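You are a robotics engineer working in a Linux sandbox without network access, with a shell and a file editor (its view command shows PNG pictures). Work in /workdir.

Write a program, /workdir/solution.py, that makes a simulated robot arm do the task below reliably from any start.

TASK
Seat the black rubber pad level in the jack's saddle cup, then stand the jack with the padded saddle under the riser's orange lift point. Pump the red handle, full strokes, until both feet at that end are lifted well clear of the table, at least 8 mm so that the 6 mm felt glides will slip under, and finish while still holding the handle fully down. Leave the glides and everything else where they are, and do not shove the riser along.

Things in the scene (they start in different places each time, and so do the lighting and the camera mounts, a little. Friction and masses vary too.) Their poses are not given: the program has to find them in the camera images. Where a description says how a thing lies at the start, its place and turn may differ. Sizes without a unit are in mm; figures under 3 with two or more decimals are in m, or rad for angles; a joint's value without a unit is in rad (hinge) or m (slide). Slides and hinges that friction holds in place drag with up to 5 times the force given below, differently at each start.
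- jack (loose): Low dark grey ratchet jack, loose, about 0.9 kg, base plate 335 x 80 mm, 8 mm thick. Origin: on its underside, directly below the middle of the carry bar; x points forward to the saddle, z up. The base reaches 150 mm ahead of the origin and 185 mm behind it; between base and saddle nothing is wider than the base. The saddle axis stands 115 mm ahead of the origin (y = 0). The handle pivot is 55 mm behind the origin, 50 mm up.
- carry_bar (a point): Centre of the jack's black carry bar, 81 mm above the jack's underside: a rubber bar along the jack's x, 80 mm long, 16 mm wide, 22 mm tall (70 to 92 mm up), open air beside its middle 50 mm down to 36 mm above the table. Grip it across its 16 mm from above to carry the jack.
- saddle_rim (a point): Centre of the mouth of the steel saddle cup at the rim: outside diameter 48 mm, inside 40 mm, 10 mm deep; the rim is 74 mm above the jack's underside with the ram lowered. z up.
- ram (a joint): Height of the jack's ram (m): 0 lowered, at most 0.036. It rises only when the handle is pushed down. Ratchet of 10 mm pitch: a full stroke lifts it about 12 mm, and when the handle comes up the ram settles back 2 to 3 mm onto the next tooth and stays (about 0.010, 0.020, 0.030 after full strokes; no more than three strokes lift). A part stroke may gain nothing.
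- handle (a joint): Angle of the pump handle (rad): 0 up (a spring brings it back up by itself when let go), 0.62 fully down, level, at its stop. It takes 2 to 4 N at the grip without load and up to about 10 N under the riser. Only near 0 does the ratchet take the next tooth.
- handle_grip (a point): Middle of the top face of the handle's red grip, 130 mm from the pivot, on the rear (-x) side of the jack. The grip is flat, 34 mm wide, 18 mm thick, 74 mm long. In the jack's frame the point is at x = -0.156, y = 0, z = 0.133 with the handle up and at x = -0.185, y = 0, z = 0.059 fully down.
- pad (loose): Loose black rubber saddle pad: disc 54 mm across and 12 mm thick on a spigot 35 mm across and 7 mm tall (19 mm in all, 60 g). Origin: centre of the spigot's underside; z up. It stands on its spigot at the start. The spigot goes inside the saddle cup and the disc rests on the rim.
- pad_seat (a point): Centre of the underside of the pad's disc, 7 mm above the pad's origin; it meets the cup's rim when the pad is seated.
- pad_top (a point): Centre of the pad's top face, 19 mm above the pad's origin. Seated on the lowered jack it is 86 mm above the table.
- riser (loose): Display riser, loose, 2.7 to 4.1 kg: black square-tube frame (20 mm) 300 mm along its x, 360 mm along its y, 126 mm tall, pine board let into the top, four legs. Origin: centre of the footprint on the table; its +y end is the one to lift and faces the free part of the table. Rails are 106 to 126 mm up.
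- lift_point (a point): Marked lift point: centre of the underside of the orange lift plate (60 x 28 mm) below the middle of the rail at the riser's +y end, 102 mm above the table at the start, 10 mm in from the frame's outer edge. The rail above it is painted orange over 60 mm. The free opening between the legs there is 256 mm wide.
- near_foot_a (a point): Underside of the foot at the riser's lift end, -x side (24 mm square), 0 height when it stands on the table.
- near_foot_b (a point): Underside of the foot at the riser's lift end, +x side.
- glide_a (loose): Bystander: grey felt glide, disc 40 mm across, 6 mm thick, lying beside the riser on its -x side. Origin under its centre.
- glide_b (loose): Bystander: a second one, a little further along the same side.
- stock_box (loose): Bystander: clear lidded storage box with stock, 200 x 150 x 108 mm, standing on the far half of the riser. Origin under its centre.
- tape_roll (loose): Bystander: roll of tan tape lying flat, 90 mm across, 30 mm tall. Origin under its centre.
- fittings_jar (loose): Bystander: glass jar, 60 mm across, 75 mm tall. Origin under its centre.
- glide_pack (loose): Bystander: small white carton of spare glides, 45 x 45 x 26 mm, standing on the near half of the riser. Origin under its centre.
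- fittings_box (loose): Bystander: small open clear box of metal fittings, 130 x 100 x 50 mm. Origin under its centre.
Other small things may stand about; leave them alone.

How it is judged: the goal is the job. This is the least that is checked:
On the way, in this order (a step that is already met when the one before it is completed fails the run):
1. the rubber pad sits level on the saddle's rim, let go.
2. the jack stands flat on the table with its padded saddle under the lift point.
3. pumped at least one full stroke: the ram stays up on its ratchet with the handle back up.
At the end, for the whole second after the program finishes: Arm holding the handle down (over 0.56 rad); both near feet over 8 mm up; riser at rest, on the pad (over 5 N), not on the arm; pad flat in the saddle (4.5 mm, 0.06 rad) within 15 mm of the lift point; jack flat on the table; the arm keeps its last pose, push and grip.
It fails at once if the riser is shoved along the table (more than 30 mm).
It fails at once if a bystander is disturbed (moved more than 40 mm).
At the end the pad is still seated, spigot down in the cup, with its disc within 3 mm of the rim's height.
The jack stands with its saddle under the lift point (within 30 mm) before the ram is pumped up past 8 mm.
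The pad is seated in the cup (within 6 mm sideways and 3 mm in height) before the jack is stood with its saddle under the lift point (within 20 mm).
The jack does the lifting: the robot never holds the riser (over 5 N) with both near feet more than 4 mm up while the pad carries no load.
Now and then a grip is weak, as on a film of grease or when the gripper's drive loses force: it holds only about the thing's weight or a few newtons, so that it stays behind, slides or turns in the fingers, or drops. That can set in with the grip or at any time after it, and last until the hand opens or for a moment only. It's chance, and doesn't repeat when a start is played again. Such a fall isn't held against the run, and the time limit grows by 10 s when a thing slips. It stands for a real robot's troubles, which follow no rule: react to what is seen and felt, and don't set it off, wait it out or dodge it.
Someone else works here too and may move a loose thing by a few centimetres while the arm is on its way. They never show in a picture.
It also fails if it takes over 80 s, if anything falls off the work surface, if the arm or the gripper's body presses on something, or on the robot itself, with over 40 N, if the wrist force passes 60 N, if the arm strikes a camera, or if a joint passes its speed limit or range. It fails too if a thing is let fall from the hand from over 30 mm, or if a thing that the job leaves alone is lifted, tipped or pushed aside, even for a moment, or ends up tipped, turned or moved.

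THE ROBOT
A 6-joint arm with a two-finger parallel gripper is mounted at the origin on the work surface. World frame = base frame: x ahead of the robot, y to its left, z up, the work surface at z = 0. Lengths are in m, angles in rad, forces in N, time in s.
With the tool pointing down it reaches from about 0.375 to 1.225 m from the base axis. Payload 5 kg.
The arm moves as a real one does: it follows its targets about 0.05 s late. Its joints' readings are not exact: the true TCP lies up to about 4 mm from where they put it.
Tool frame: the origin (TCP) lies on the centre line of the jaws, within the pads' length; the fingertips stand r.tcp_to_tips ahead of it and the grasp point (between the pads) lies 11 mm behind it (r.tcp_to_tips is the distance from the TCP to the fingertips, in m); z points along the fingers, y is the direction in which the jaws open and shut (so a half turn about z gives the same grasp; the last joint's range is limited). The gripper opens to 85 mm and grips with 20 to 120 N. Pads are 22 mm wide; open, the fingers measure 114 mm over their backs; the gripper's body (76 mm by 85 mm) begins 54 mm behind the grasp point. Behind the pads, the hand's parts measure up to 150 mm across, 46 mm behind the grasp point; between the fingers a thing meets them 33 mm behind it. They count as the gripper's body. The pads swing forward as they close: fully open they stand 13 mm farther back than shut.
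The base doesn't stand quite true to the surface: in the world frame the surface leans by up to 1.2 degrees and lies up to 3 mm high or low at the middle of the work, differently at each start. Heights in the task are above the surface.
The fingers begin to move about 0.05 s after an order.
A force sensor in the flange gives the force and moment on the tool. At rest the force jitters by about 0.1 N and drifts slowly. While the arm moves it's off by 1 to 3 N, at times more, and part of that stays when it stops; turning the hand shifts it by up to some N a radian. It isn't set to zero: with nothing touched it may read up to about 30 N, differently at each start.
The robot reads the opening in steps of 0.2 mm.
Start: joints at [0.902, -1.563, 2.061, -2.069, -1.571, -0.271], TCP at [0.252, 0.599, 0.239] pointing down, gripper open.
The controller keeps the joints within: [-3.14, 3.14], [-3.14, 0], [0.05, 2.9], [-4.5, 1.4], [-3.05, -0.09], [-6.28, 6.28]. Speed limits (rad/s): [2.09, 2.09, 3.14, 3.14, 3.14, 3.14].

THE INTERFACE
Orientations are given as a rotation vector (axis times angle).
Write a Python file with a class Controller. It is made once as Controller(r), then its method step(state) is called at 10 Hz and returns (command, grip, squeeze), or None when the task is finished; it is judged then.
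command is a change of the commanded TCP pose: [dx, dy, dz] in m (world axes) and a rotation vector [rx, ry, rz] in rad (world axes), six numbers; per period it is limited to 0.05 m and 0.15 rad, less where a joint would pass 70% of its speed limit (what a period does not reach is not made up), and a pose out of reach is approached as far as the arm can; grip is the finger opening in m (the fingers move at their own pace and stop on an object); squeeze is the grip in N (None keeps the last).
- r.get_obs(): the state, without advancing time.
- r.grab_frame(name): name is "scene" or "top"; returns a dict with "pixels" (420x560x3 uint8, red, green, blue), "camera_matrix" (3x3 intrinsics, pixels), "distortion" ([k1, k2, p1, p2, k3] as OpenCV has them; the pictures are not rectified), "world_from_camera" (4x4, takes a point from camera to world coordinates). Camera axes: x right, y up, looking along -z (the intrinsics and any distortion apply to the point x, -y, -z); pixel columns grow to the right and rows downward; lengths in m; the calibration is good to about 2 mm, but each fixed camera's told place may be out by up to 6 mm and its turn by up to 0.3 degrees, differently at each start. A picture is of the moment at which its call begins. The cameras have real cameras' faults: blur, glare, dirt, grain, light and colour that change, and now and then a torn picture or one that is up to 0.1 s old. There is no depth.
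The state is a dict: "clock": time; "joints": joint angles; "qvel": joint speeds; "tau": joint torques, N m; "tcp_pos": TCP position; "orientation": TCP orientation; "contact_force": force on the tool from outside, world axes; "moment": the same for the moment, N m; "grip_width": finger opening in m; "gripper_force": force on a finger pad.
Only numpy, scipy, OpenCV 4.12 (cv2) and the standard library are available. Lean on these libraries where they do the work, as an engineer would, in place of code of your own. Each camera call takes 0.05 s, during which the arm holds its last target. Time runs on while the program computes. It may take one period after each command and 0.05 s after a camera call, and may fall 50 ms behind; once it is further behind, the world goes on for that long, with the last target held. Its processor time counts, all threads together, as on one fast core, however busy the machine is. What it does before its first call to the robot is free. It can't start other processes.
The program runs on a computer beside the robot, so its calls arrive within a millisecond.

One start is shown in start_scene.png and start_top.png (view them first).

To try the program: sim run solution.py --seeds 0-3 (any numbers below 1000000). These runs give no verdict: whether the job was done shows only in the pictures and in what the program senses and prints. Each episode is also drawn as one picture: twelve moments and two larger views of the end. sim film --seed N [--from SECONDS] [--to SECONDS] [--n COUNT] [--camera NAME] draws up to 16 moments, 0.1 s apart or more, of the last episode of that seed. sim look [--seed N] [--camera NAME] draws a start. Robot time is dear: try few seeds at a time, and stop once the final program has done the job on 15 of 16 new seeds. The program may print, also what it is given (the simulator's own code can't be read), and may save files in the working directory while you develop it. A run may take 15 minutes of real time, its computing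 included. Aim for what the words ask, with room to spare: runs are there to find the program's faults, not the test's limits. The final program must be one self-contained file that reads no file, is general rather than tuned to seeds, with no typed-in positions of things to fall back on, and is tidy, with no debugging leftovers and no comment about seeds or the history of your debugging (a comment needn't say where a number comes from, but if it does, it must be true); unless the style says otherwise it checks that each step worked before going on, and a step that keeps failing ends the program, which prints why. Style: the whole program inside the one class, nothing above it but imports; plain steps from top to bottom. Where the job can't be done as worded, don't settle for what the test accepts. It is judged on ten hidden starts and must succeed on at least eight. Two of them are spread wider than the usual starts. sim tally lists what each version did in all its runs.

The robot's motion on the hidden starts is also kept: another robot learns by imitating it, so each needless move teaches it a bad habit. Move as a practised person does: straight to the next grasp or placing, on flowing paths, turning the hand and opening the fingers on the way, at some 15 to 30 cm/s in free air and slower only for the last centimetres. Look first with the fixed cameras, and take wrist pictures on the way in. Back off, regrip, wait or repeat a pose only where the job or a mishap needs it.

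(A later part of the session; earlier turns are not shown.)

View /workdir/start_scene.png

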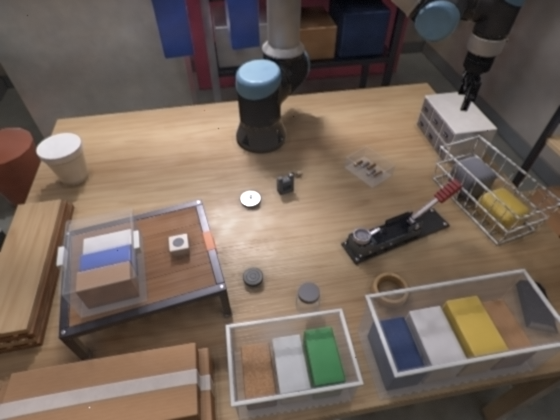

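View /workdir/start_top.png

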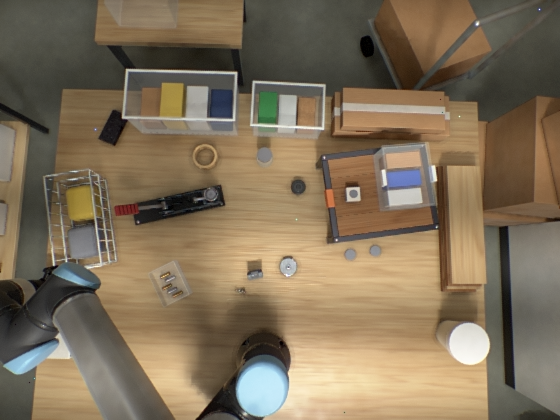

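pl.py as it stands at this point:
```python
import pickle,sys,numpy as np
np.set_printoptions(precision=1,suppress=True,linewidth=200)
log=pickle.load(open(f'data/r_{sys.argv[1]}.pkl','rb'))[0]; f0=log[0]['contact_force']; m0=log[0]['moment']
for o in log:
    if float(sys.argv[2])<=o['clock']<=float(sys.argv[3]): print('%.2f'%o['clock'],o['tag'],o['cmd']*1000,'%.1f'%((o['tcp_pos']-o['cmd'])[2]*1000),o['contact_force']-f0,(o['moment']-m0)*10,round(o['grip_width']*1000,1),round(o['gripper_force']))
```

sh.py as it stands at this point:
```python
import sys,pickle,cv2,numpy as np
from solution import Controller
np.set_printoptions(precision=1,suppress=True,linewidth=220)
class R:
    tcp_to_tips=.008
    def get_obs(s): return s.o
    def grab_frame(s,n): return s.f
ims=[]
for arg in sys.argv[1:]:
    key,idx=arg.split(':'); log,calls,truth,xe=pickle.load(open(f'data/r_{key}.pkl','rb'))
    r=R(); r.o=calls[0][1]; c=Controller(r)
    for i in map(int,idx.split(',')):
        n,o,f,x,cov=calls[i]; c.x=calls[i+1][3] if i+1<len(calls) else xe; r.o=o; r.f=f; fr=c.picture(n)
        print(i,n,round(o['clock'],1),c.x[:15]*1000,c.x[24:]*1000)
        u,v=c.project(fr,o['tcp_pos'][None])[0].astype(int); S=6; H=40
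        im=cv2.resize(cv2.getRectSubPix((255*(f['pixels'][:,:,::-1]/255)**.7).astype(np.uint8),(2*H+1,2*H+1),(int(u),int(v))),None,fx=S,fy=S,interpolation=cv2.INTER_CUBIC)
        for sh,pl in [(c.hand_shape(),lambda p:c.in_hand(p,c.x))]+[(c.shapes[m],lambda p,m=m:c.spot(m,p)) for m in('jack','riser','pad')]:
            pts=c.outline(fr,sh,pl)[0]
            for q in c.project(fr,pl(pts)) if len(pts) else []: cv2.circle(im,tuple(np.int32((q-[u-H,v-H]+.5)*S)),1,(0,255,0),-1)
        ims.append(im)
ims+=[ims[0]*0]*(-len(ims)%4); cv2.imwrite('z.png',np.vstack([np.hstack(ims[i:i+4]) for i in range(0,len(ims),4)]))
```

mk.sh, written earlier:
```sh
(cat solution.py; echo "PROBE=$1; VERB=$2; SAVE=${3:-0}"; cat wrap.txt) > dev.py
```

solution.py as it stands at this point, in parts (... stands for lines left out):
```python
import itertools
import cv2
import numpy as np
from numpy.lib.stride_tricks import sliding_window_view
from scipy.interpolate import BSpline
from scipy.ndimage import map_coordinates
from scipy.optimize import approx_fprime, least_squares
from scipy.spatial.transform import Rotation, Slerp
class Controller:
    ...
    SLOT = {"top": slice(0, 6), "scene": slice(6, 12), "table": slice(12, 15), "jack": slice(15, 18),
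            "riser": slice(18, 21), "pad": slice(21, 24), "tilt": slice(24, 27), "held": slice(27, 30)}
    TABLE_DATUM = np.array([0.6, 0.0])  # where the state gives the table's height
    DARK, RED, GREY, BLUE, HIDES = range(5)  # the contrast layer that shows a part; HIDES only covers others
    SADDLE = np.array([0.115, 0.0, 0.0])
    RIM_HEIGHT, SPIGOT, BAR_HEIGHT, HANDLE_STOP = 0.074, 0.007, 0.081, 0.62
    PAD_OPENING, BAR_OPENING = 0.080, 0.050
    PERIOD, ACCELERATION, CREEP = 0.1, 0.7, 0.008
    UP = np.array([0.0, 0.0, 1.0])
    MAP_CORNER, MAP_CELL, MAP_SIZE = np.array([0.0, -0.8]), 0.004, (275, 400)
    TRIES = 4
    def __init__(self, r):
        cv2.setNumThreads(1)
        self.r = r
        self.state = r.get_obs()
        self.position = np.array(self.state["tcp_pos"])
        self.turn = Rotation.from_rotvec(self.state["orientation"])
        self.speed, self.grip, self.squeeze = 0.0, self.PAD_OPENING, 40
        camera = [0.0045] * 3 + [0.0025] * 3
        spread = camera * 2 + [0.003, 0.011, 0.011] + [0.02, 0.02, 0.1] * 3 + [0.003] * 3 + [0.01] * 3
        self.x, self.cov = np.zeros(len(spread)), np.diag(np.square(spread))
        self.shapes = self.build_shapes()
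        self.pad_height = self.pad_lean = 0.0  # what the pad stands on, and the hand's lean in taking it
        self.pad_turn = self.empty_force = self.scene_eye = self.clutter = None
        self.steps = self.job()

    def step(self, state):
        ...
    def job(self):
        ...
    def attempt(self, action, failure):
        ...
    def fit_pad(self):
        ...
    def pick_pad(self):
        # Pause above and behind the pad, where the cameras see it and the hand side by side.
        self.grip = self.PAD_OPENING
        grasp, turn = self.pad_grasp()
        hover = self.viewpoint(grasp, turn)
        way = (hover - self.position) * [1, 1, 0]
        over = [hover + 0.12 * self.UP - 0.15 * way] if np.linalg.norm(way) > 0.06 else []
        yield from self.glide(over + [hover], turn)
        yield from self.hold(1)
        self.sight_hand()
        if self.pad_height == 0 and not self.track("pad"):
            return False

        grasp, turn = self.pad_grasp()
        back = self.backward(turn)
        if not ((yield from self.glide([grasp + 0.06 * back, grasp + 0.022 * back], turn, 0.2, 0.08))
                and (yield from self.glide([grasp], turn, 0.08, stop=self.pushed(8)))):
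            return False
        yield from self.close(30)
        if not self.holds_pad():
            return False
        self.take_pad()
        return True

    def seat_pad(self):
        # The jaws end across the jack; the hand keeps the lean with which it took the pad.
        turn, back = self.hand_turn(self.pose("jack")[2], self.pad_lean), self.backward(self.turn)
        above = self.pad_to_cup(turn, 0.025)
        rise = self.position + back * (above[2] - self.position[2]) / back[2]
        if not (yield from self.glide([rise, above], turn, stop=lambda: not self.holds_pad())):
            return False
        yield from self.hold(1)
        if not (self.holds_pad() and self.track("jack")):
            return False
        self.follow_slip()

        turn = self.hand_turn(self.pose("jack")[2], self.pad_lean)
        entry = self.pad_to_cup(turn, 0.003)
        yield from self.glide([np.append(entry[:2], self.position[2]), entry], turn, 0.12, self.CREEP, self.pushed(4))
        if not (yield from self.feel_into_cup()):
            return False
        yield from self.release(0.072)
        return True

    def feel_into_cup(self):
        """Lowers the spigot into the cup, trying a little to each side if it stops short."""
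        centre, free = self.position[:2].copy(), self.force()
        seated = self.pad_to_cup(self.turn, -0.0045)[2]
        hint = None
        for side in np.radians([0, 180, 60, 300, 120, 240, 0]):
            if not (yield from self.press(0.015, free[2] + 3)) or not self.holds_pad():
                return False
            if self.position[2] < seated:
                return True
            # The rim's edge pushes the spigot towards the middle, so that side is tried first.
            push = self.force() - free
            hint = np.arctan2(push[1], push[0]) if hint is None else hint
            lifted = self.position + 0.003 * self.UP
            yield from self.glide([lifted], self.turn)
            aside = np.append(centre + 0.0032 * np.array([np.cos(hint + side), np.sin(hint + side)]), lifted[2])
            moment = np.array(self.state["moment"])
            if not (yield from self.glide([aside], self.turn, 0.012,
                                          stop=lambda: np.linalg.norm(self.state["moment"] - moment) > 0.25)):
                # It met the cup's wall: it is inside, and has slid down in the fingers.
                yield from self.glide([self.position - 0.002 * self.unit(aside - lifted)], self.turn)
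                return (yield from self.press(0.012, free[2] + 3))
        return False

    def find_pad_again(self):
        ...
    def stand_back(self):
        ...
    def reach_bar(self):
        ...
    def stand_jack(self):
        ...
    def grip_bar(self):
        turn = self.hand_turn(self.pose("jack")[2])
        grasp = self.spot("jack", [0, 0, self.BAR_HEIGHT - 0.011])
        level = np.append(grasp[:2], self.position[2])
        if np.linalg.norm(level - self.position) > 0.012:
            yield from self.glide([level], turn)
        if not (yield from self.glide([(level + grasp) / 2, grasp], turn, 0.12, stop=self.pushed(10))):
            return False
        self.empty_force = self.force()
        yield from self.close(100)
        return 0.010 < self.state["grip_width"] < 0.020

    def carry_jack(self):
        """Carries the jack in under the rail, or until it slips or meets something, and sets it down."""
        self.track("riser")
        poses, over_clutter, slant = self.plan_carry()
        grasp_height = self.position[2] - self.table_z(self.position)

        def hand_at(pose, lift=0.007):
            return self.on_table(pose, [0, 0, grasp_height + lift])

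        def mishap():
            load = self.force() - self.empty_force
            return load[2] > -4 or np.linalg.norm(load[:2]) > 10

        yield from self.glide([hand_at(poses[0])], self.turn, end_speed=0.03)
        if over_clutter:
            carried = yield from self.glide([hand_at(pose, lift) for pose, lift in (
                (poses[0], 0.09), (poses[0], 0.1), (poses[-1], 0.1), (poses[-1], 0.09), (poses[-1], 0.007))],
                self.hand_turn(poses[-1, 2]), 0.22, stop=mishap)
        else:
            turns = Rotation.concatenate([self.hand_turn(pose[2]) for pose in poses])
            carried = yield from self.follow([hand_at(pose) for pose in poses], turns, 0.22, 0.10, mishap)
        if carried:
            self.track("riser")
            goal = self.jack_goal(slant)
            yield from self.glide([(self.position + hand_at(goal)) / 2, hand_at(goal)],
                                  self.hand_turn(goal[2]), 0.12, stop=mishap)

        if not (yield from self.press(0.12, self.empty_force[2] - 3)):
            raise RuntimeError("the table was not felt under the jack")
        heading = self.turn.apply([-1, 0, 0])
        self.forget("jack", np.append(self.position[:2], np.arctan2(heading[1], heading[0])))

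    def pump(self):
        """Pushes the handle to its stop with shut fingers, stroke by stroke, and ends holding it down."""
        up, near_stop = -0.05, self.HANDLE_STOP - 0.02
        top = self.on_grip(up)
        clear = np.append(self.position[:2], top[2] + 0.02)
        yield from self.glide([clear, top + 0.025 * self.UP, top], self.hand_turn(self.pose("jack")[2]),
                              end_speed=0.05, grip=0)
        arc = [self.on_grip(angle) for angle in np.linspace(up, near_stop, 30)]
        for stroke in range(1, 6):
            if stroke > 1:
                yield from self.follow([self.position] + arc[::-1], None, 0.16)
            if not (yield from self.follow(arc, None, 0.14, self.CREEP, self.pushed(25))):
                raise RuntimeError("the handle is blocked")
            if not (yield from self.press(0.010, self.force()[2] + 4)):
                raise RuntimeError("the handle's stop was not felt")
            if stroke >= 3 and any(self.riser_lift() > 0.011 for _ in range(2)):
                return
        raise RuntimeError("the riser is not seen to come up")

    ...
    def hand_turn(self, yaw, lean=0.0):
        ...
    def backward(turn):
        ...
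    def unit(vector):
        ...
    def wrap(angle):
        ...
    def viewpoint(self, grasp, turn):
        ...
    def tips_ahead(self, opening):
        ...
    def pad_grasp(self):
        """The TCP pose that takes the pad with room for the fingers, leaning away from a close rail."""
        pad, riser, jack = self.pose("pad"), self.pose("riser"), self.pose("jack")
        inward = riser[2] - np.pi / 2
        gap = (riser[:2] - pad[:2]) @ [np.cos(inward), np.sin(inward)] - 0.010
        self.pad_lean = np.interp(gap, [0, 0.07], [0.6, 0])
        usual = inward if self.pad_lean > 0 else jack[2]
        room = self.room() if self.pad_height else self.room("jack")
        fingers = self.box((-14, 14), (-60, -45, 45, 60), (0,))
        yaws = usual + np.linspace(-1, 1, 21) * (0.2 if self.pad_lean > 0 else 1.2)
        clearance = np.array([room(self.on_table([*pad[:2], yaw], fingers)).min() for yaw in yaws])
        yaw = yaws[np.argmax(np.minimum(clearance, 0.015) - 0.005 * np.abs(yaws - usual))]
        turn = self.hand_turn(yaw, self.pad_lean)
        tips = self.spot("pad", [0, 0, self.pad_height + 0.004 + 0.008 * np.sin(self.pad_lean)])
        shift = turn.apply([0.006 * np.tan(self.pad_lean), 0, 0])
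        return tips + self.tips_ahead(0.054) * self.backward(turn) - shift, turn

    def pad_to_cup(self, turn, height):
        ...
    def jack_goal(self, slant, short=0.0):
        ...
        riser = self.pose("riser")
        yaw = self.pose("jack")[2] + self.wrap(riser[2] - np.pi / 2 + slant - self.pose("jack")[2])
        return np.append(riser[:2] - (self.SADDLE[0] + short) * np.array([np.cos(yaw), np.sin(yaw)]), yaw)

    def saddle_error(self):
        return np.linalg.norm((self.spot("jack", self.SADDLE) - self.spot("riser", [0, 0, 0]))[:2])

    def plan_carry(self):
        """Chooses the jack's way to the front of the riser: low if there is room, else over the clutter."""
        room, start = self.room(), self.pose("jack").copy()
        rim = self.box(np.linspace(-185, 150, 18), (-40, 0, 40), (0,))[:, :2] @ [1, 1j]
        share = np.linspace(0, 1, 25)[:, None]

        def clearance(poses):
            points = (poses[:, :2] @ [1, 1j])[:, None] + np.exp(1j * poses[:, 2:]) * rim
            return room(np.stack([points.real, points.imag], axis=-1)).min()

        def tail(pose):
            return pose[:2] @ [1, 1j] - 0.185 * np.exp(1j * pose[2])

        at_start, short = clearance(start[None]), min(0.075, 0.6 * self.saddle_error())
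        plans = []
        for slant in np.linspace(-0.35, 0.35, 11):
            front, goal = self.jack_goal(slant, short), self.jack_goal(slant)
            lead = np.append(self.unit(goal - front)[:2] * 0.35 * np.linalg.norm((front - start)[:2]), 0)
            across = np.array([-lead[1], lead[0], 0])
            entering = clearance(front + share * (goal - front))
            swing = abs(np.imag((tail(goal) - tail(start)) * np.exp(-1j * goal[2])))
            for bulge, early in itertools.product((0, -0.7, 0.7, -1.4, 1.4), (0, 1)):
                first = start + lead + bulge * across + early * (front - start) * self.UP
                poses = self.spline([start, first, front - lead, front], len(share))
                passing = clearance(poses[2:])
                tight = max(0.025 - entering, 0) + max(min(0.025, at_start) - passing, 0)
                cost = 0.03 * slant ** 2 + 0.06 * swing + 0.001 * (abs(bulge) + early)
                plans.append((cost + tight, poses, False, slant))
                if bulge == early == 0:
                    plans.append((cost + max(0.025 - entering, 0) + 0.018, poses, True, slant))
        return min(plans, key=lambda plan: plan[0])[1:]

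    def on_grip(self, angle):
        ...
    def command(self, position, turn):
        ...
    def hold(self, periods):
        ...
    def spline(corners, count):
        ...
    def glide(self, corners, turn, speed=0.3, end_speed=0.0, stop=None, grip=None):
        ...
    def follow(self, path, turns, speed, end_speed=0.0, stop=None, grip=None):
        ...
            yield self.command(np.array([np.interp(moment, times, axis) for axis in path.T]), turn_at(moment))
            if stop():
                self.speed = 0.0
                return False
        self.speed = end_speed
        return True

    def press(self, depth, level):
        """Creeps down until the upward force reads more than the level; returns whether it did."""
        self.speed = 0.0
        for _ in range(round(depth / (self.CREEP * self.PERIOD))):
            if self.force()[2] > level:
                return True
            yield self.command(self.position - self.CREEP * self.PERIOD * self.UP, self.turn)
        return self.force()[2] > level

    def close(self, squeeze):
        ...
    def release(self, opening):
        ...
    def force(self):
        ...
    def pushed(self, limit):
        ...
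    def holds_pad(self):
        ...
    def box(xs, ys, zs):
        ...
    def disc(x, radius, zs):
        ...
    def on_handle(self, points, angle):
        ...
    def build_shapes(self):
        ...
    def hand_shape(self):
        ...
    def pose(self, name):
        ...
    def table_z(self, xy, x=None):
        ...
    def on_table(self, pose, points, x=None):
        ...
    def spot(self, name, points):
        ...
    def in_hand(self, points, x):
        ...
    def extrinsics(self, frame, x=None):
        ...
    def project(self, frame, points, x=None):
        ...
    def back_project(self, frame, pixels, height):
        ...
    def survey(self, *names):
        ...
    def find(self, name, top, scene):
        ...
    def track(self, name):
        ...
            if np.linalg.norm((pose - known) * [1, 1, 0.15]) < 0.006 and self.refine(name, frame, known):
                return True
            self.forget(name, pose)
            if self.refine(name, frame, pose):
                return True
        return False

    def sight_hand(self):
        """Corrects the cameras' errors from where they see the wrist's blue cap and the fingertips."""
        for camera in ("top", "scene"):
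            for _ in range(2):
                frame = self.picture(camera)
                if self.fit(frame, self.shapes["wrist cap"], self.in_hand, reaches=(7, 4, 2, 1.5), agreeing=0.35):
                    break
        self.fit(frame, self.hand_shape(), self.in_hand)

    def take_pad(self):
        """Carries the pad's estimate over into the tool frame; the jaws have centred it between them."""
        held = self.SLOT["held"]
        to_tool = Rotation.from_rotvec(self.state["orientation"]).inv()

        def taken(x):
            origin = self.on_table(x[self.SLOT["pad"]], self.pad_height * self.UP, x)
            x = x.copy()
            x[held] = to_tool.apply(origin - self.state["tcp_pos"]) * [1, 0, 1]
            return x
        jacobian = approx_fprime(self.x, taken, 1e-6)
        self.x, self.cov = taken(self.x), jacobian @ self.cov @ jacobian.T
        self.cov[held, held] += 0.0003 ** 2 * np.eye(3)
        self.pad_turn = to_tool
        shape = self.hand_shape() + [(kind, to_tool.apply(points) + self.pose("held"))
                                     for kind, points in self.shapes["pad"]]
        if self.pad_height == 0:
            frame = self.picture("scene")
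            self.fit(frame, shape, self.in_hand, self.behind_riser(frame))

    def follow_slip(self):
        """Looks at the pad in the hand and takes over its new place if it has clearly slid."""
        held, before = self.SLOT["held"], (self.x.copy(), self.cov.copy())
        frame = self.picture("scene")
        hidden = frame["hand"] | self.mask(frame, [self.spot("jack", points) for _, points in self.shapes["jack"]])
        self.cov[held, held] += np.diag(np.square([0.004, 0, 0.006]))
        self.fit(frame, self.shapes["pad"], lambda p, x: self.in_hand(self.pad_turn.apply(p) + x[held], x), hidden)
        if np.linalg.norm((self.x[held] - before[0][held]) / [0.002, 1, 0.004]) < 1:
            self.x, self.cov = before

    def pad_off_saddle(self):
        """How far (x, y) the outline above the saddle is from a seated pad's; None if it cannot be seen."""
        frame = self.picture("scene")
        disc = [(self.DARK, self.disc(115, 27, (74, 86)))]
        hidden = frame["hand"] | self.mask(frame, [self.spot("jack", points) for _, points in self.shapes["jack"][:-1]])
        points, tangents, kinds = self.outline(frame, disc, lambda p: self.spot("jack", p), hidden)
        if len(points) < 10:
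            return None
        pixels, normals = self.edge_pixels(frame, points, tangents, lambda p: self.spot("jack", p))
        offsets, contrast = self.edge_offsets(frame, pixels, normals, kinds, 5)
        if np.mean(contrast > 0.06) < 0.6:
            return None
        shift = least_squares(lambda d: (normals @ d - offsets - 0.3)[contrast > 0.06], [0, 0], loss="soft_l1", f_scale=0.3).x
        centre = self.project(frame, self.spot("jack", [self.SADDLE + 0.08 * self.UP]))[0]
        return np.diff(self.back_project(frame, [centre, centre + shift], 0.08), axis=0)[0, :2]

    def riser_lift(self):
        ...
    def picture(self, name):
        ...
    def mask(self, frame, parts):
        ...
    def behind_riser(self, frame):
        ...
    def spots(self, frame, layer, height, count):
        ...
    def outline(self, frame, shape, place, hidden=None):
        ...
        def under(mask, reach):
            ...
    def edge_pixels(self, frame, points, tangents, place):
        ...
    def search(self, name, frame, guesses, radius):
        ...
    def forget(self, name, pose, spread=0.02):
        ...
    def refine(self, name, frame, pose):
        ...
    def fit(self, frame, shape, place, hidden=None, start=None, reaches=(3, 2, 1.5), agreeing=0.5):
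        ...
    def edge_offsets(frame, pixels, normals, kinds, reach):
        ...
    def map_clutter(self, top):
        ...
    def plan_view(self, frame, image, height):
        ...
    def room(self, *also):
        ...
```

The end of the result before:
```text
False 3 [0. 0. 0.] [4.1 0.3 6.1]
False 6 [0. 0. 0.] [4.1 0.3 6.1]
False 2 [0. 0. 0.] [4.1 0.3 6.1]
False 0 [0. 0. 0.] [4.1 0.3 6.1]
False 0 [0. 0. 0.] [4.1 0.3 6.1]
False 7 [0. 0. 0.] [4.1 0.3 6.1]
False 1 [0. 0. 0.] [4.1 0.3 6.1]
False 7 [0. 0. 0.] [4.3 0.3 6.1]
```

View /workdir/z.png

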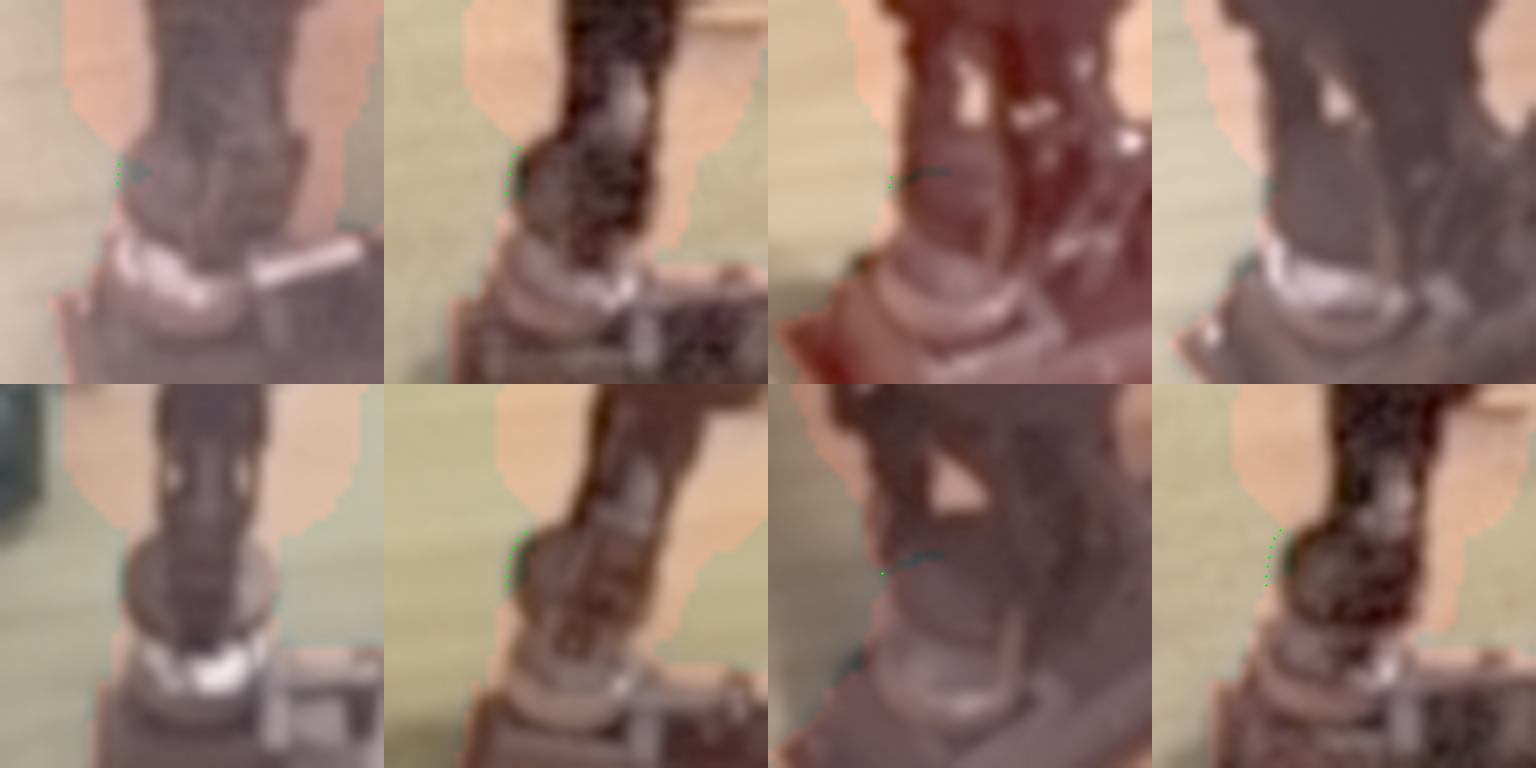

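```bash
cd /workdir; python3 - <<'E'
s=open('solution.py').read()
def rep(a,b):
    global s
    assert a in s,a
    s=s.replace(a,b)
def between(a,b,t):
    global s
    i=s.index(a); j=s.index(b,i); s=s[:i]+t+s[j:]
between("    def follow_slip","    def pad_off_saddle","")
between("        above = self.pad_to_cup(turn, 0.025)","        if not (yield from self.feel_into_cup",'''        above, over = self.pad_to_cup(turn, 0.025), self.pad_to_cup(turn, 0.040)
        rise = self.position + back * (over[2] - self.position[2]) / back[2]
        jolted = self.pushed(15)
        if not (yield from self.glide([rise, over, above], turn, end_speed=0.03,
                                      stop=lambda: jolted() or not self.holds_pad())):
            return False
        if not self.track("jack"):
            return False

        turn = self.hand_turn(self.pose("jack")[2], self.pad_lean)
        entry = self.pad_to_cup(turn, 0.007)
        self.empty_force = self.force()
        yield from self.glide([np.append(entry[:2], self.position[2]), entry], turn, 0.1, self.CREEP, self.pushed(4))
''')
rep("centre, free = self.position[:2].copy(), self.force()","centre, free = self.position[:2].copy(), self.empty_force")
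rep("self.press(0.015, free[2] + 3))","self.press(0.019, free[2] + 3, 0.012))")
rep("def press(self, depth, level):","def press(self, depth, level, speed=CREEP):")
rep("round(depth / (self.CREEP * self.PERIOD))","round(depth / (speed * self.PERIOD))")
rep("self.position - self.CREEP * self.PERIOD * self.UP","self.position - speed * self.PERIOD * self.UP")
rep("        self.pad_turn = to_tool\n","")
rep("self.pad_turn = self.empty_force","self.empty_force")
open('solution.py','w').write(s)
s=open('wrap.txt').read()
between("    def follow_slip","    def plan_carry","")
open('wrap.txt','w').write(s)
E
sh mk.sh 0 0 1; for s in 14 28 55 46 10; do sim run dev.py --seeds $s; done
```

```text
seed 14: ran (22.5 s, 0.4 s of it while the program computed)
  peaks (forces smoothed over 0.04 s; joint_speed as a share of its limit): {'wrist_N': 16.47, 'joint_speed': 0.27}
  printed:
    3.7 track pad True [ 0.1  0.  28.3] frame 4 1
    8.3 pad depth -7.4 True lean 0.30
    9.7 off saddle [-1.1 -0.7] frame 8
    21.1 lift 0.015 saddle err 1.8
    key f477 presses [6.4 3.2 3.2 3.2] last force [-2.7  1.4 14.1]
seed 14 drawn, picture: /workdir/pics/film_32_14.png
1 run
seed 28: ran (23.0 s, 0.45 s of it while the program computed)
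  peaks (forces smoothed over 0.04 s; joint_speed as a share of its limit): {'wrist_N': 18.32, 'joint_speed': 0.27}
  printed:
    8.1 pad depth -7.4 True lean 0.27
    9.4 off saddle [-0.4  0.3] frame 8
    11.1 track jack True [-0.   4.9 -9.3] frame 10 1
    11.1 stand_jack FAILED
    21.6 lift 0.015 saddle err 2.3
    key 23c6 presses [0.  6.4 3.2 4.  4. ] last force [-3.5  2.4 16.6]
seed 28 drawn, picture: /workdir/pics/film_33_28.png
1 run
seed 55: ran (21.89 s, 0.39 s of it while the program computed)
  peaks (forces smoothed over 0.04 s; joint_speed as a share of its limit): {'wrist_N': 20.95, 'joint_speed': 0.26}; upsets: ['pad was moved 21 mm at 2.8 s']
  printed:
    3.6 track pad True [ 7.3 19.9  0.8] frame 4 1
    8.3 pad depth -8.6 True lean 0.31
    9.7 off saddle None frame 8
    13.7 track jack True [ -1.4   4.4 -24.3] frame 11 1
    20.5 lift 0.013000000000000001 saddle err 5.9
    key 3e93 presses [5.6 3.2 3.2 3.2] last force [-2.6  0.2 11.7]
seed 55 drawn, picture: /workdir/pics/film_34_55.png
1 run
seed 46: ran (23.87 s, 0.38 s of it while the program computed)
  peaks (forces smoothed over 0.04 s; joint_speed as a share of its limit): {'wrist_N': 19.9, 'joint_speed': 0.39}
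  printed:
    7.8 pad depth -2.6 True lean 0.00
    8.5 pad depth -2.0 True lean 0.00
    9.4 pad depth -2.2 True lean 0.00
    10.7 off saddle [-3.3  0.3] frame 8
    22.5 lift 0.016 saddle err 4.0
    key 3f36 presses [4.8 4.8 4.8 4.8] last force [-1.7  3.1 12.4]
seed 46 drawn, picture: /workdir/pics/film_35_46.png
1 run
seed 10: ran (21.72 s, 0.42 s of it while the program computed)
  peaks (forces smoothed over 0.04 s; joint_speed as a share of its limit): {'wrist_N': 17.7, 'joint_speed': 0.35}
  printed:
    7.7 pad depth -7.4 True lean 0.00
    9.0 off saddle None frame 8
    13.4 track jack True [ -1.3   3.9 -19.3] frame 11 1
    20.4 lift 0.016 saddle err 3.9
    key beaf presses [5.6 3.2 4.  4. ] last force [-4.1 -1.9 15.7]
seed 10 drawn, picture: /workdir/pics/film_36_10.png
1 run
```

```bash
cd /workdir; python3 pl.py 23c6 10 12.6; echo; python3 pl.py 3f36 4.6 9.8; sed -i 's/S=6; H=40/S=4; H=60/; s/(255\*(f/(255*(f/' sh.py; python3 sh.py 3f36:5,8,11 3e93:4,5,8,11 beaf:8,11 23c6:10 f477:5,11 >/dev/null
```

View /workdir/z.png

```text
10.00 grip_bar [562.8 186.   79.4] 3.8 [0.1 1.1 1. ] [1.3 1.6 0.5] 50.0 0
10.10 grip_bar [562.8 186.   76.4] 1.0 [0.4 0.6 0.9] [1.2 1.5 0.4] 50.0 0
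10.20 grip_bar [562.8 186.   76.4] -0.3 [-0.1  1.   0.7] [1.3 1.2 0.7] 44.1 0
10.30 grip_bar [562.8 186.   76.4] -0.1 [0.6 0.6 0.8] [1.3 1.4 0.5] 29.3 0
10.40 grip_bar [562.8 186.   76.4] 0.0 [-9.  -0.5 20.3] [-1.7 24.1  3.4] 14.8 68
10.50 grip_bar [562.8 186.   76.4] 0.2 [-1.1  0.7  5.4] [1.4 4.3 2.1] 14.1 97
10.65 carry_jack [562.8 186.   78.8] -1.3 [ 0.6  0.4 -4.2] [ 1.4 -1.9  1.2] 14.6 77
10.75 carry_jack [562.7 186.1  83.4] -2.3 [ 1.   0.4 -3. ] [ 1.3 -1.4  1.1] 15.2 37
10.85 carry_jack [563.4 180.2  83.4] 0.1 [-0.4  3.   0.8] [8.5 2.4 0.9] 15.2 35
10.95 stand_jack [563.4 180.2  83.4] 0.0 [0.2 0.7 0.2] [0.7 1.4 0.6] 21.1 0
11.05 stand_jack [563.4 180.2  83.4] 0.0 [0.1 1.  0.5] [1.4 1.6 0.6] 35.9 0
11.25 grip_bar [563.1 181.7  82.1] 0.7 [0.1 0.8 0.5] [1.2 1.5 0.5] 50.0 0
11.35 grip_bar [562.7 184.5  78. ] 2.0 [0.8 0.5 0.6] [1.1 1.5 0.4] 50.0 0
11.45 grip_bar [562.7 184.8  76. ] 0.8 [0.5 0.8 1.1] [1.4 1.6 0.5] 50.0 0
11.55 grip_bar [562.7 184.8  76. ] -0.1 [0.1 1.  1. ] [1.3 1.4 0.5] 44.1 0
11.65 grip_bar [562.7 184.8  76. ] -0.0 [0.4 1.  0.8] [1.2 1.4 0.6] 29.3 0
11.75 grip_bar [562.7 184.8  76. ] 0.1 [-2.9  0.9 16.7] [ 1.2 13.1  3.4] 14.8 68
11.85 grip_bar [562.7 184.8  76. ] 0.3 [0.2 1.2 3.7] [1.9 0.6 1.9] 14.1 97
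12.00 carry_jack [562.6 184.9  78.5] -1.5 [ 0.1  0.7 -9.5] [1.9 2.5 0.4] 14.1 97
12.10 carry_jack [562.5 184.9  83.1] -2.9 [-0.2  1.1 -8.9] [2.2 1.5 0.7] 14.1 97
12.20 carry_jack [563.2 179.   83. ] -0.4 [ 0.5  1.1 -8.5] [3.7 0.8 0.5] 14.1 98
12.30 carry_jack [564.6 167.2  83. ] -0.6 [ 0.1  1.5 -8.4] [3.6 1.5 0.6] 14.1 98
12.40 carry_jack [566.6 149.3  83. ] -0.6 [ 0.6  1.2 -9.5] [3.5 1.6 0.4] 14.1 98
12.50 carry_jack [568.8 129.1  82.9] -0.6 [ 0.8  0.8 -8.6] [2.9 1.4 0.3] 14.1 98
12.60 carry_jack [571.  108.8  82.8] -0.6 [  0.3   1.1 -10.2] [2.3 1.5 0.6] 14.1 98

4.62 pick_pad [451.4 -95.8  10.7] 1.0 [ 0.3 -0.9  0.9] [ 0.5  0.2 -0. ] 79.9 0
4.72 pick_pad [451.4 -95.8  10.7] -0.1 [-0.1 -0.8  0.9] [ 0.4  0.2 -0.1] 74.4 0
4.83 pick_pad [451.4 -95.8  10.7] -0.1 [-0.2 -0.4  0.9] [0.4 0.1 0.2] 60.3 0
4.92 pick_pad [451.4 -95.8  10.7] 0.2 [-1.2  0.6  7.9] [3.4 4.8 0. ] 52.7 30
5.03 pick_pad [451.4 -95.8  10.7] 0.2 [-1.1  0.5  7.5] [ 2.7  3.6 -0. ] 52.7 30
5.17 seat_pad [451.4 -95.7  15. ] -2.1 [ 0.  -0.6 -0.6] [ 0.4  0.1 -0.1] 52.7 31
5.28 seat_pad [451.5 -95.2  23.9] -4.3 [-0.1 -0.7 -0.9] [ 0.3  0.1 -0.1] 52.7 32
5.38 seat_pad [452.1 -93.4  40.1] -7.8 [ 0.2  0.7 -0.8] [0.1 0.  0.1] 52.7 32
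5.47 seat_pad [454.  -87.8  62.2] -10.5 [ 1.3 -1.2 -1. ] [-0.1 -0.1 -0.1] 52.7 32
5.58 seat_pad [457.8 -77.   84. ] -10.0 [ 0.5 -0.5 -0.8] [-0.2 -0.2 -0. ] 52.7 32
5.67 seat_pad [463.1 -61.9 100.7] -7.4 [ 0.2 -1.5 -0.2] [-0.1 -0.1 -0. ] 52.7 32
5.78 seat_pad [470.1 -42.  113. ] -5.3 [ 0.5 -0.4 -0.2] [-0.3 -0.  -0. ] 52.7 32
5.88 seat_pad [479.1 -16.6 120.5] -3.1 [-0.6 -1.8 -1.4] [-0.4 -0.1  0.1] 52.7 32
5.97 seat_pad [488.7  10.7 122.9] -0.7 [-0.9  0.1 -0.3] [-0.2 -0.2 -0.1] 52.7 32
6.08 seat_pad [498.4  38.1 122.7] 0.4 [ 0.2  0.  -0.6] [-0.  -0.1 -0. ] 52.7 32
6.17 seat_pad [508.   65.4 121.7] 0.6 [ 0.9 -0.5 -0.9] [-0.1 -0.1 -0.1] 52.7 32
6.28 seat_pad [516.4  88.9 119.7] 1.0 [ 0.4 -1.4 -0.6] [ 0.3 -0.1 -0. ] 52.7 32
6.38 seat_pad [522.5 106.  116.7] 1.5 [-0.2 -1.  -0.7] [ 0.6 -0.2  0.1] 52.9 26
6.47 seat_pad [526.2 116.5 112.5] 2.0 [ 0.  -1.3 -0.4] [ 0.6 -0.1  0.1] 53.7 4
6.58 seat_pad [527.2 119.4 107.9] 2.1 [-0.1 -0.2 -0.9] [ 0.7 -0.1  0.1] 52.3 32
6.72 seat_pad [527.3 119.  105.6] 1.0 [ 0.6 -0.4 -0.6] [ 0.4 -0.   0. ] 52.3 32
6.83 seat_pad [527.4 118.7  99.3] 3.0 [ 0.2  0.  -0.4] [ 0.1 -0.   0. ] 52.3 32
6.92 seat_pad [527.4 118.7  92.8] 3.0 [ 0.4  0.3 -1. ] [ 0.3  0.1 -0. ] 52.3 32
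7.03 seat_pad [527.4 118.7  90.2] 1.0 [-0.4 -0.6 -0.2] [0.3 0.1 0. ] 52.3 32
7.12 seat_pad/press [527.4 118.7  89. ] 0.4 [ 0.  -0.8 -0. ] [ 0.4  0.  -0. ] 52.3 32
7.22 seat_pad/press [527.4 118.7  87.8] 0.5 [-0.5 -0.8 -0.3] [ 0.3 -0.  -0.1] 52.3 32
7.33 seat_pad/press [527.4 118.7  86.6] 0.5 [-0.4 -0.5  0.9] [ 0.8  0.9 -0. ] 52.3 32
7.42 seat_pad/press [527.4 118.7  85.4] 0.5 [-0.9  0.6  0.3] [ 2.9  3.1 -0.1] 52.3 32
7.53 seat_pad/press [527.4 118.7  84.2] 0.4 [-0.9  0.2  0.6] [ 2.8  2.9 -0.1] 52.3 32
7.62 seat_pad/press [527.4 118.7  83. ] 0.4 [-1.6  0.1 -0.3] [ 2.5  3.  -0. ] 52.3 32
7.72 seat_pad/press [527.4 118.7  81.8] 0.4 [-1.6  0.1  0.7] [ 2.7  3.  -0. ] 52.3 32
7.83 seat_pad/press [527.4 118.7  80.6] 0.9 [-5.9  0.5 21.5] [ 1.7 15.  -0. ] 52.3 34
7.92 seat_pad [527.4 118.7  82.1] -0.2 [ 0.3 -0.1  2.7] [ 2.1  0.1 -0. ] 52.3 32
8.03 seat_pad [527.4 118.7  83.6] -0.7 [-0.4 -0.4 -0. ] [0.3 0.1 0. ] 52.3 32
8.12 seat_pad [526.3 118.8  83.6] 0.1 [ 0.  -0.5 -0.2] [ 0.3 -0.  -0. ] 52.3 32
8.22 seat_pad [525.2 118.9  83.6] -0.0 [-0.1 -0.1  0.1] [ 0.5 -0.   0. ] 52.3 32
8.32 seat_pad [524.2 119.   83.6] -0.0 [ 0.1 -0.1 -0.3] [0.5 0.  0.1] 52.3 32
8.43 seat_pad/press [524.2 119.   82.4] 0.6 [1.  0.2 0.1] [ 1.4 -3.4  0. ] 52.3 32
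8.53 seat_pad/press [524.2 119.   81.2] 0.7 [0.7 1.6 6.5] [ 3.6 -1.8  0. ] 52.3 33
8.62 seat_pad [524.2 119.   82.7] -0.5 [-0.   0.3 -0.3] [ 0.9 -2.1  0. ] 52.3 32
8.72 seat_pad [524.2 119.   84.2] -0.7 [ 0.8  0.2 -0.6] [ 1.3 -3.2 -0. ] 52.3 32
8.82 seat_pad [525.2 118.9  84.2] 0.1 [-0.3 -0.9 -0.4] [0.3 0.1 0.1] 52.3 32
8.93 seat_pad [524.2 119.   84.2] 0.0 [ 0.  -0.5 -0.5] [ 0.3 -0.  -0.1] 52.3 32
9.03 seat_pad [523.2 119.1  84.2] 0.0 [ 1.3  0.1 -0.9] [ 1.3 -3.8  0.1] 52.3 32
9.12 seat_pad/press [523.2 119.1  83.4] 0.5 [1.5 0.7 0.1] [ 1.3 -3.7 -0. ] 52.3 32
9.22 seat_pad/press [523.2 119.1  82.6] 0.5 [ 1.8  0.6 -0.2] [ 1.7 -3.9  0. ] 52.3 32
9.32 seat_pad/press [523.2 119.1  81.8] 0.5 [ 1.2  0.  -0.5] [ 1.6 -4.1  0.1] 52.3 32
9.43 seat_pad/press [523.2 119.1  81. ] 0.7 [-2.4 -0.  11.7] [ 1.3  5.1 -0. ] 52.3 33
9.53 seat_pad [523.2 119.1  81. ] 0.3 [-0.2 -0.4 -0.4] [ 0.4  0.3 -0.1] 58.2 0
9.62 seat_pad [523.2 119.1  81. ] 0.0 [-0.1 -0.4 -0.4] [ 0.3  0.  -0.1] 71.3 0
9.72 reach_bar [523.2 119.2  84.5] -1.7 [ 0.3 -0.4 -1.4] [ 0.3  0.2 -0.1] 72.0 0
```

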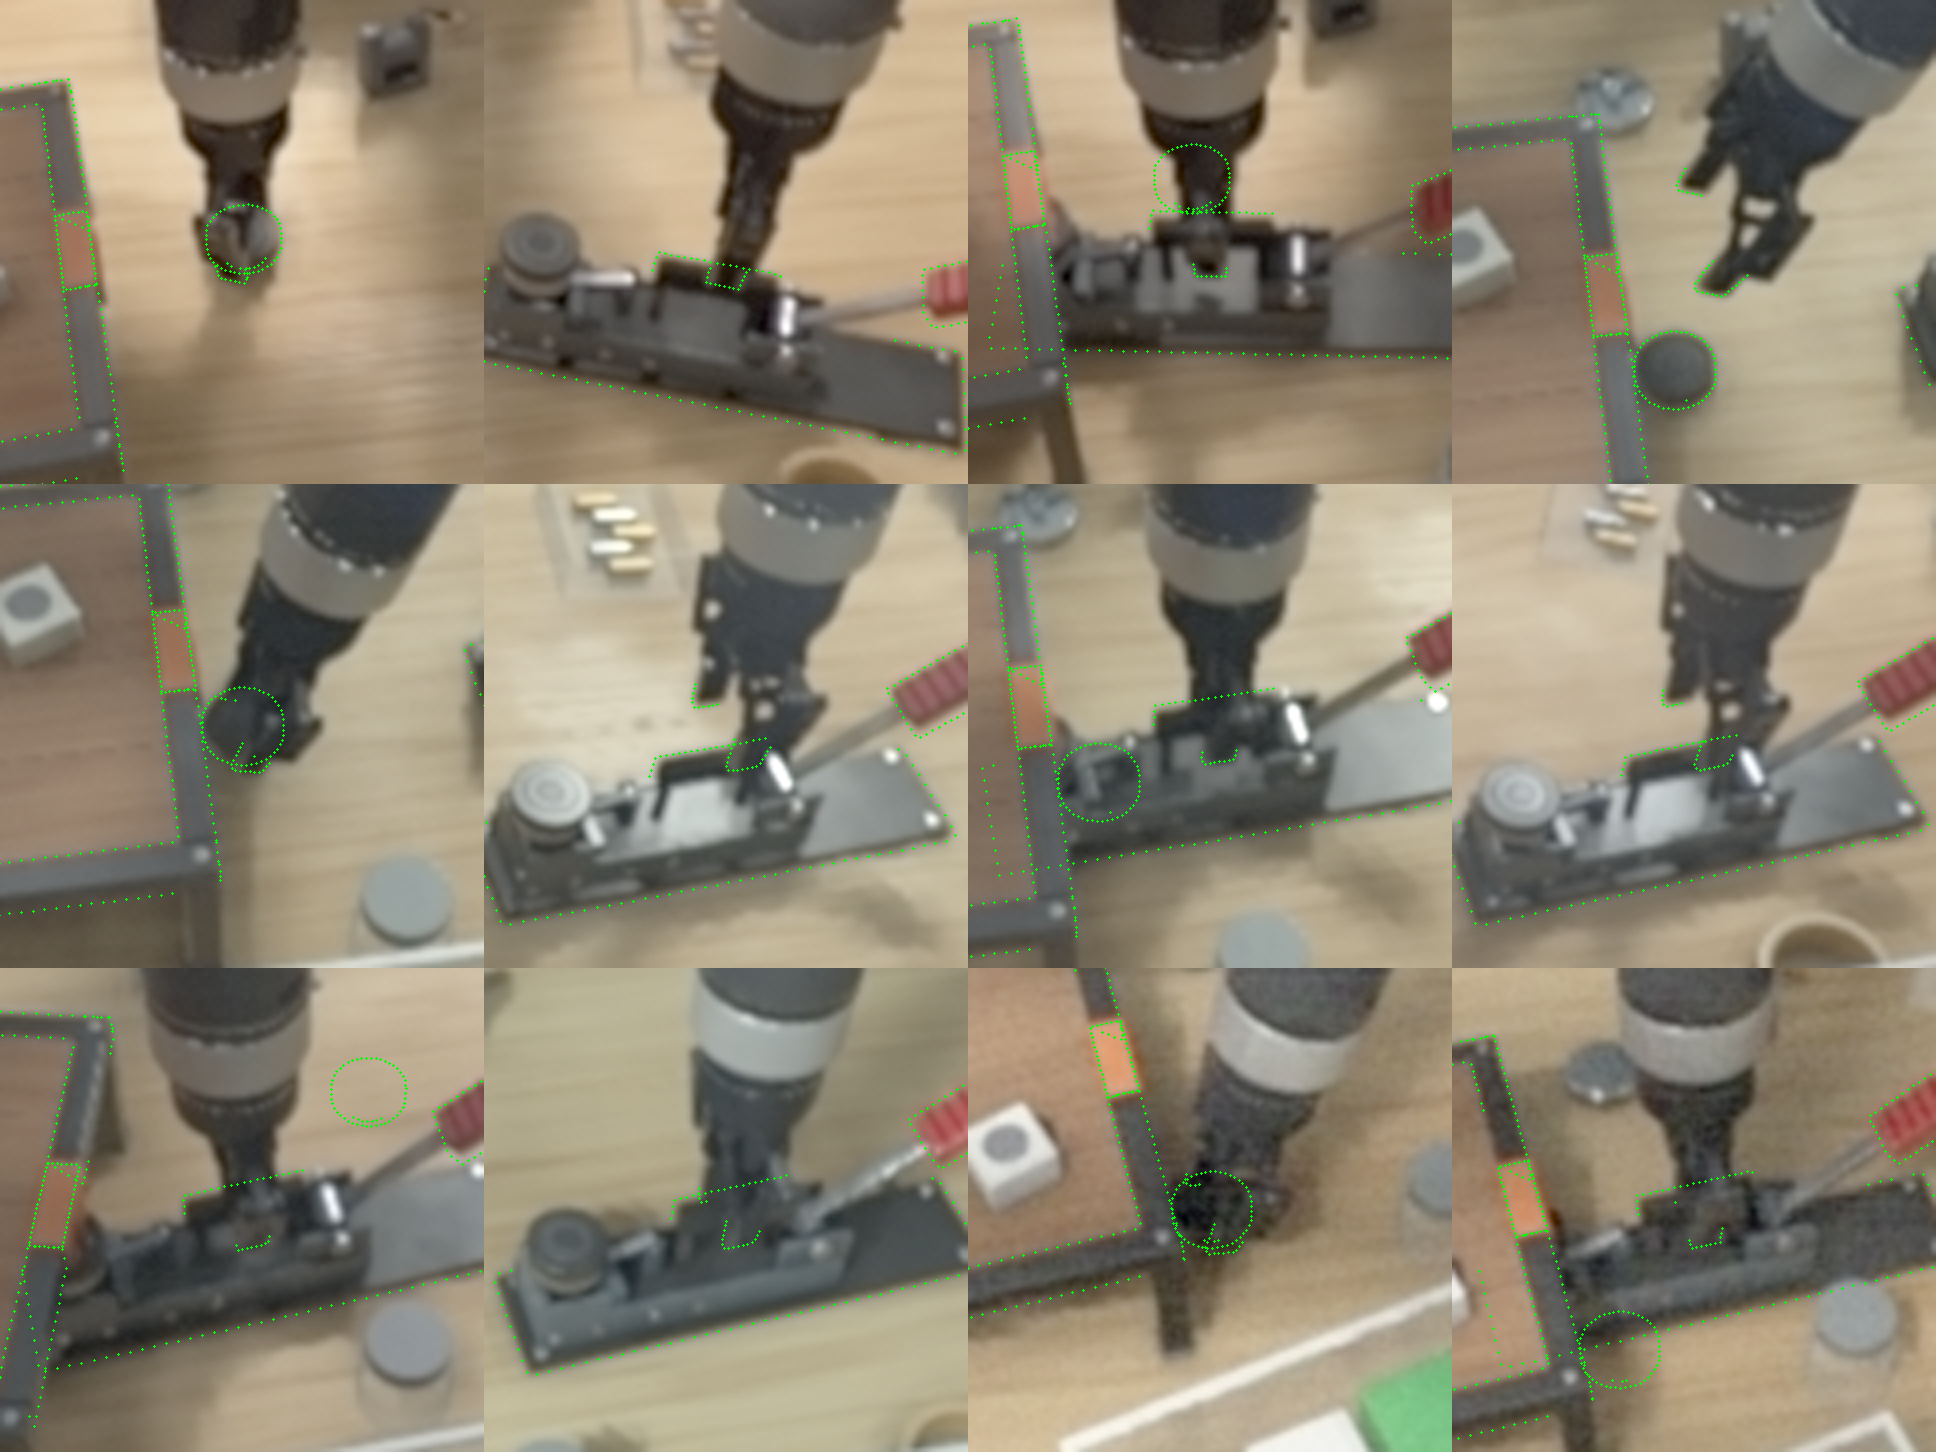

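```bash
cd /workdir; python3 - <<'E'
s=open('solution.py').read()
def rep(a,b):
    global s
    assert a in s,a
    s=s.replace(a,b)
def between(a,b,t):
    global s
    i=s.index(a); j=s.index(b,i); s=s[:i]+t+s[j:]
rep("            moment = np.array(self.state[\"moment\"])\n","")
rep("        hint = None\n","        hint = None\n")
rep("        centre, free = self.position[:2].copy(), self.empty_force\n","        centre = self.position[:2].copy()\n")
rep("def feel_into_cup(self):","def feel_into_cup(self, free, moment):")
rep("        self.empty_force = self.force()\n        yield from self.glide([np.append(entry","        free, moment = self.force(), np.array(self.state[\"moment\"])\n        yield from self.glide([np.append(entry")
rep("self.feel_into_cup())","self.feel_into_cup(free, moment))")
rep("yield from self.glide([self.position - 0.002 * self.unit(aside - lifted)], self.turn)","yield from self.glide([lifted], self.turn)")
rep("np.arctan2(heading[1], heading[0])))","np.arctan2(heading[1], heading[0])), 0.0015)")
between("        self.pad_lean = np.interp","        turn = self.hand_turn(yaw",'''        self.pad_lean = np.interp(gap, [-0.02, 0, 0.07], [0.75, 0.6, 0])
        yaws = inward + np.linspace(-1, 1, 49) * np.interp(gap, [0.07, 0.11], [0.25, 1.2])
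        room = self.room() if self.pad_height else self.room("jack")
        fingers = self.box((-14, 14), (-60, -45, 45, 60), (0,))
        clearance = np.array([room(self.on_table([*pad[:2], yaw], fingers)).min() for yaw in yaws])
        yaw = yaws[np.argmax(np.minimum(clearance, 0.015) - 0.005 * np.abs(self.wrap(yaws - jack[2])))]
''')
rep("        self.sight_hand()\n        if self.pad_height == 0 and not self.track(\"pad\"):\n            return False\n","""        self.calibrated = self.calibrated or self.sight_hand()
        if self.pad_height == 0 and not self.track("pad"):
            return False
        if not self.calibrated:
            yield from self.feel_table()
""")
rep("        self.steps = self.job()","        self.calibrated = False\n        self.steps = self.job()")
rep("    def seat_pad(self):",'''    def feel_table(self):
        """Where the cameras could not see the hand, finds the table's height with the open fingers."""
        grasp, turn = self.pad_grasp()
        yield from self.glide([grasp + 0.06 * self.backward(turn), grasp + 0.002 * self.UP], turn, 0.1)
        if not (yield from self.press(0.03, self.force()[2] + 2, 0.004)):
            raise RuntimeError("the table was not felt beside the pad")
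        tips = self.in_hand(self.hand_shape()[2][1], self.x), self.in_hand(self.hand_shape()[4][1], self.x)
        lowest = min(np.vstack(tips), key=lambda tip: tip[2] - self.table_z(tip))
        slope = approx_fprime(self.x, lambda x: self.table_z(lowest, x), 1e-6)
        gain = self.cov @ slope / (slope @ self.cov @ slope + 0.0004 ** 2)
        self.x = self.x + gain * (lowest[2] - self.table_z(lowest))
        self.cov = self.cov - np.outer(gain, slope @ self.cov)
        self.calibrated = True

    def seat_pad(self):''')
rep('''        back = self.backward(turn)
        if not ((yield from self.glide([grasp + 0.06 * back, grasp + 0.022 * back], turn, 0.2, 0.08))
                and (yield from self.glide([grasp], turn, 0.08, stop=self.pushed(8)))):
            return False
''','''        back = self.backward(turn)
        if (self.position - grasp) @ back > 0.06:
            yield from self.glide([grasp + 0.06 * back, grasp + 0.022 * back], turn, 0.2, 0.08)
        if not (yield from self.glide([grasp], turn, 0.08, stop=self.pushed(8))):
            return False
''')
between("    def sight_hand","    def take_pad",'''    def sight_hand(self):
        """Corrects the cameras' errors from the wrist's blue cap and the fingertips; returns whether it could."""
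        def cap_seen(frame):
            return self.fit(frame, self.shapes["wrist cap"], self.in_hand, reaches=(8, 4, 2, 1.5), agreeing=0.3)

        from_above = any(cap_seen(self.picture("top")) for _ in range(3))
        for _ in range(3):
            frame = self.picture("scene")
            if any([cap_seen(frame), self.fit(frame, self.hand_shape(), self.in_hand)]):
                return from_above
        return False

''')
rep("disc = [(self.DARK, self.disc(115","disc = [(self.GREY, self.disc(115")
between("            if not (yield from self.follow(arc, None, 0.14","            if stroke >= 3",'''            free = self.force()[2]
            yield from self.follow(arc, None, 0.14, self.CREEP, self.pushed(20))
            if self.position[2] > arc[-1][2] + 0.004:
                raise RuntimeError("the handle is blocked")
            if not (yield from self.press(0.010, min(self.force()[2] + 4, free + 16))):
                raise RuntimeError("the handle's stop was not felt")
''')
open('solution.py','w').write(s)
E
cat > t5.py <<'E'
import glob
exec(open('sh.py').read().split('ims=[]')[0])
for fn in sorted(glob.glob('data/r_*'))+glob.glob('old/r_[4f]*'):
    log,calls,truth,xe=pickle.load(open(fn,'rb')); r=R(); r.o=calls[0][1]; c=Controller(r); out=[]
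    for i in (3,8,9):
        n,o,f,x,cov=calls[i]; c.x=calls[i+1][3]; r.o=o; r.f=f; d=c.pad_off_saddle(); out.append(None if d is None else d*1000)
    print(fn,*out)
E
python3 t5.py
```

```text
data/r_23c6.pkl None [-0.1  0.1] [0.9 6. ]
data/r_3e93.pkl [15.8 -6.1] [-1.2 -1.9] [-1.1  1.1]
data/r_3f36.pkl [11.5 -5.7] [-2.9 -0.1] [-0.2 -0.7]
data/r_3ff2.pkl [12.4 -4.4] [ 0.  -0.1] [ 0.1 -0. ]
data/r_64bc.pkl [14.2 -7.1] [0.2 0.4] [0.2 0.2]
data/r_7e9c.pkl [13.7 -4.7] [-0.1  0.3] [-0.2  0.2]
data/r_beaf.pkl [13.9 -6. ] [-3.5 -0.6] [-0.1 -0.3]
data/r_e71b.pkl [12.6 -0.6] [-0.7 -0.6] [-0.8 -0.6]
data/r_f477.pkl [13.3 -3.6] [-0.9 -0.8] [-1.2 -0.7]
old/r_4afb.pkl [16.9 -3.5] None [-4.3 -3. ]
old/r_f953.pkl [16.3 -5.1] None [1.7 0.5]
```

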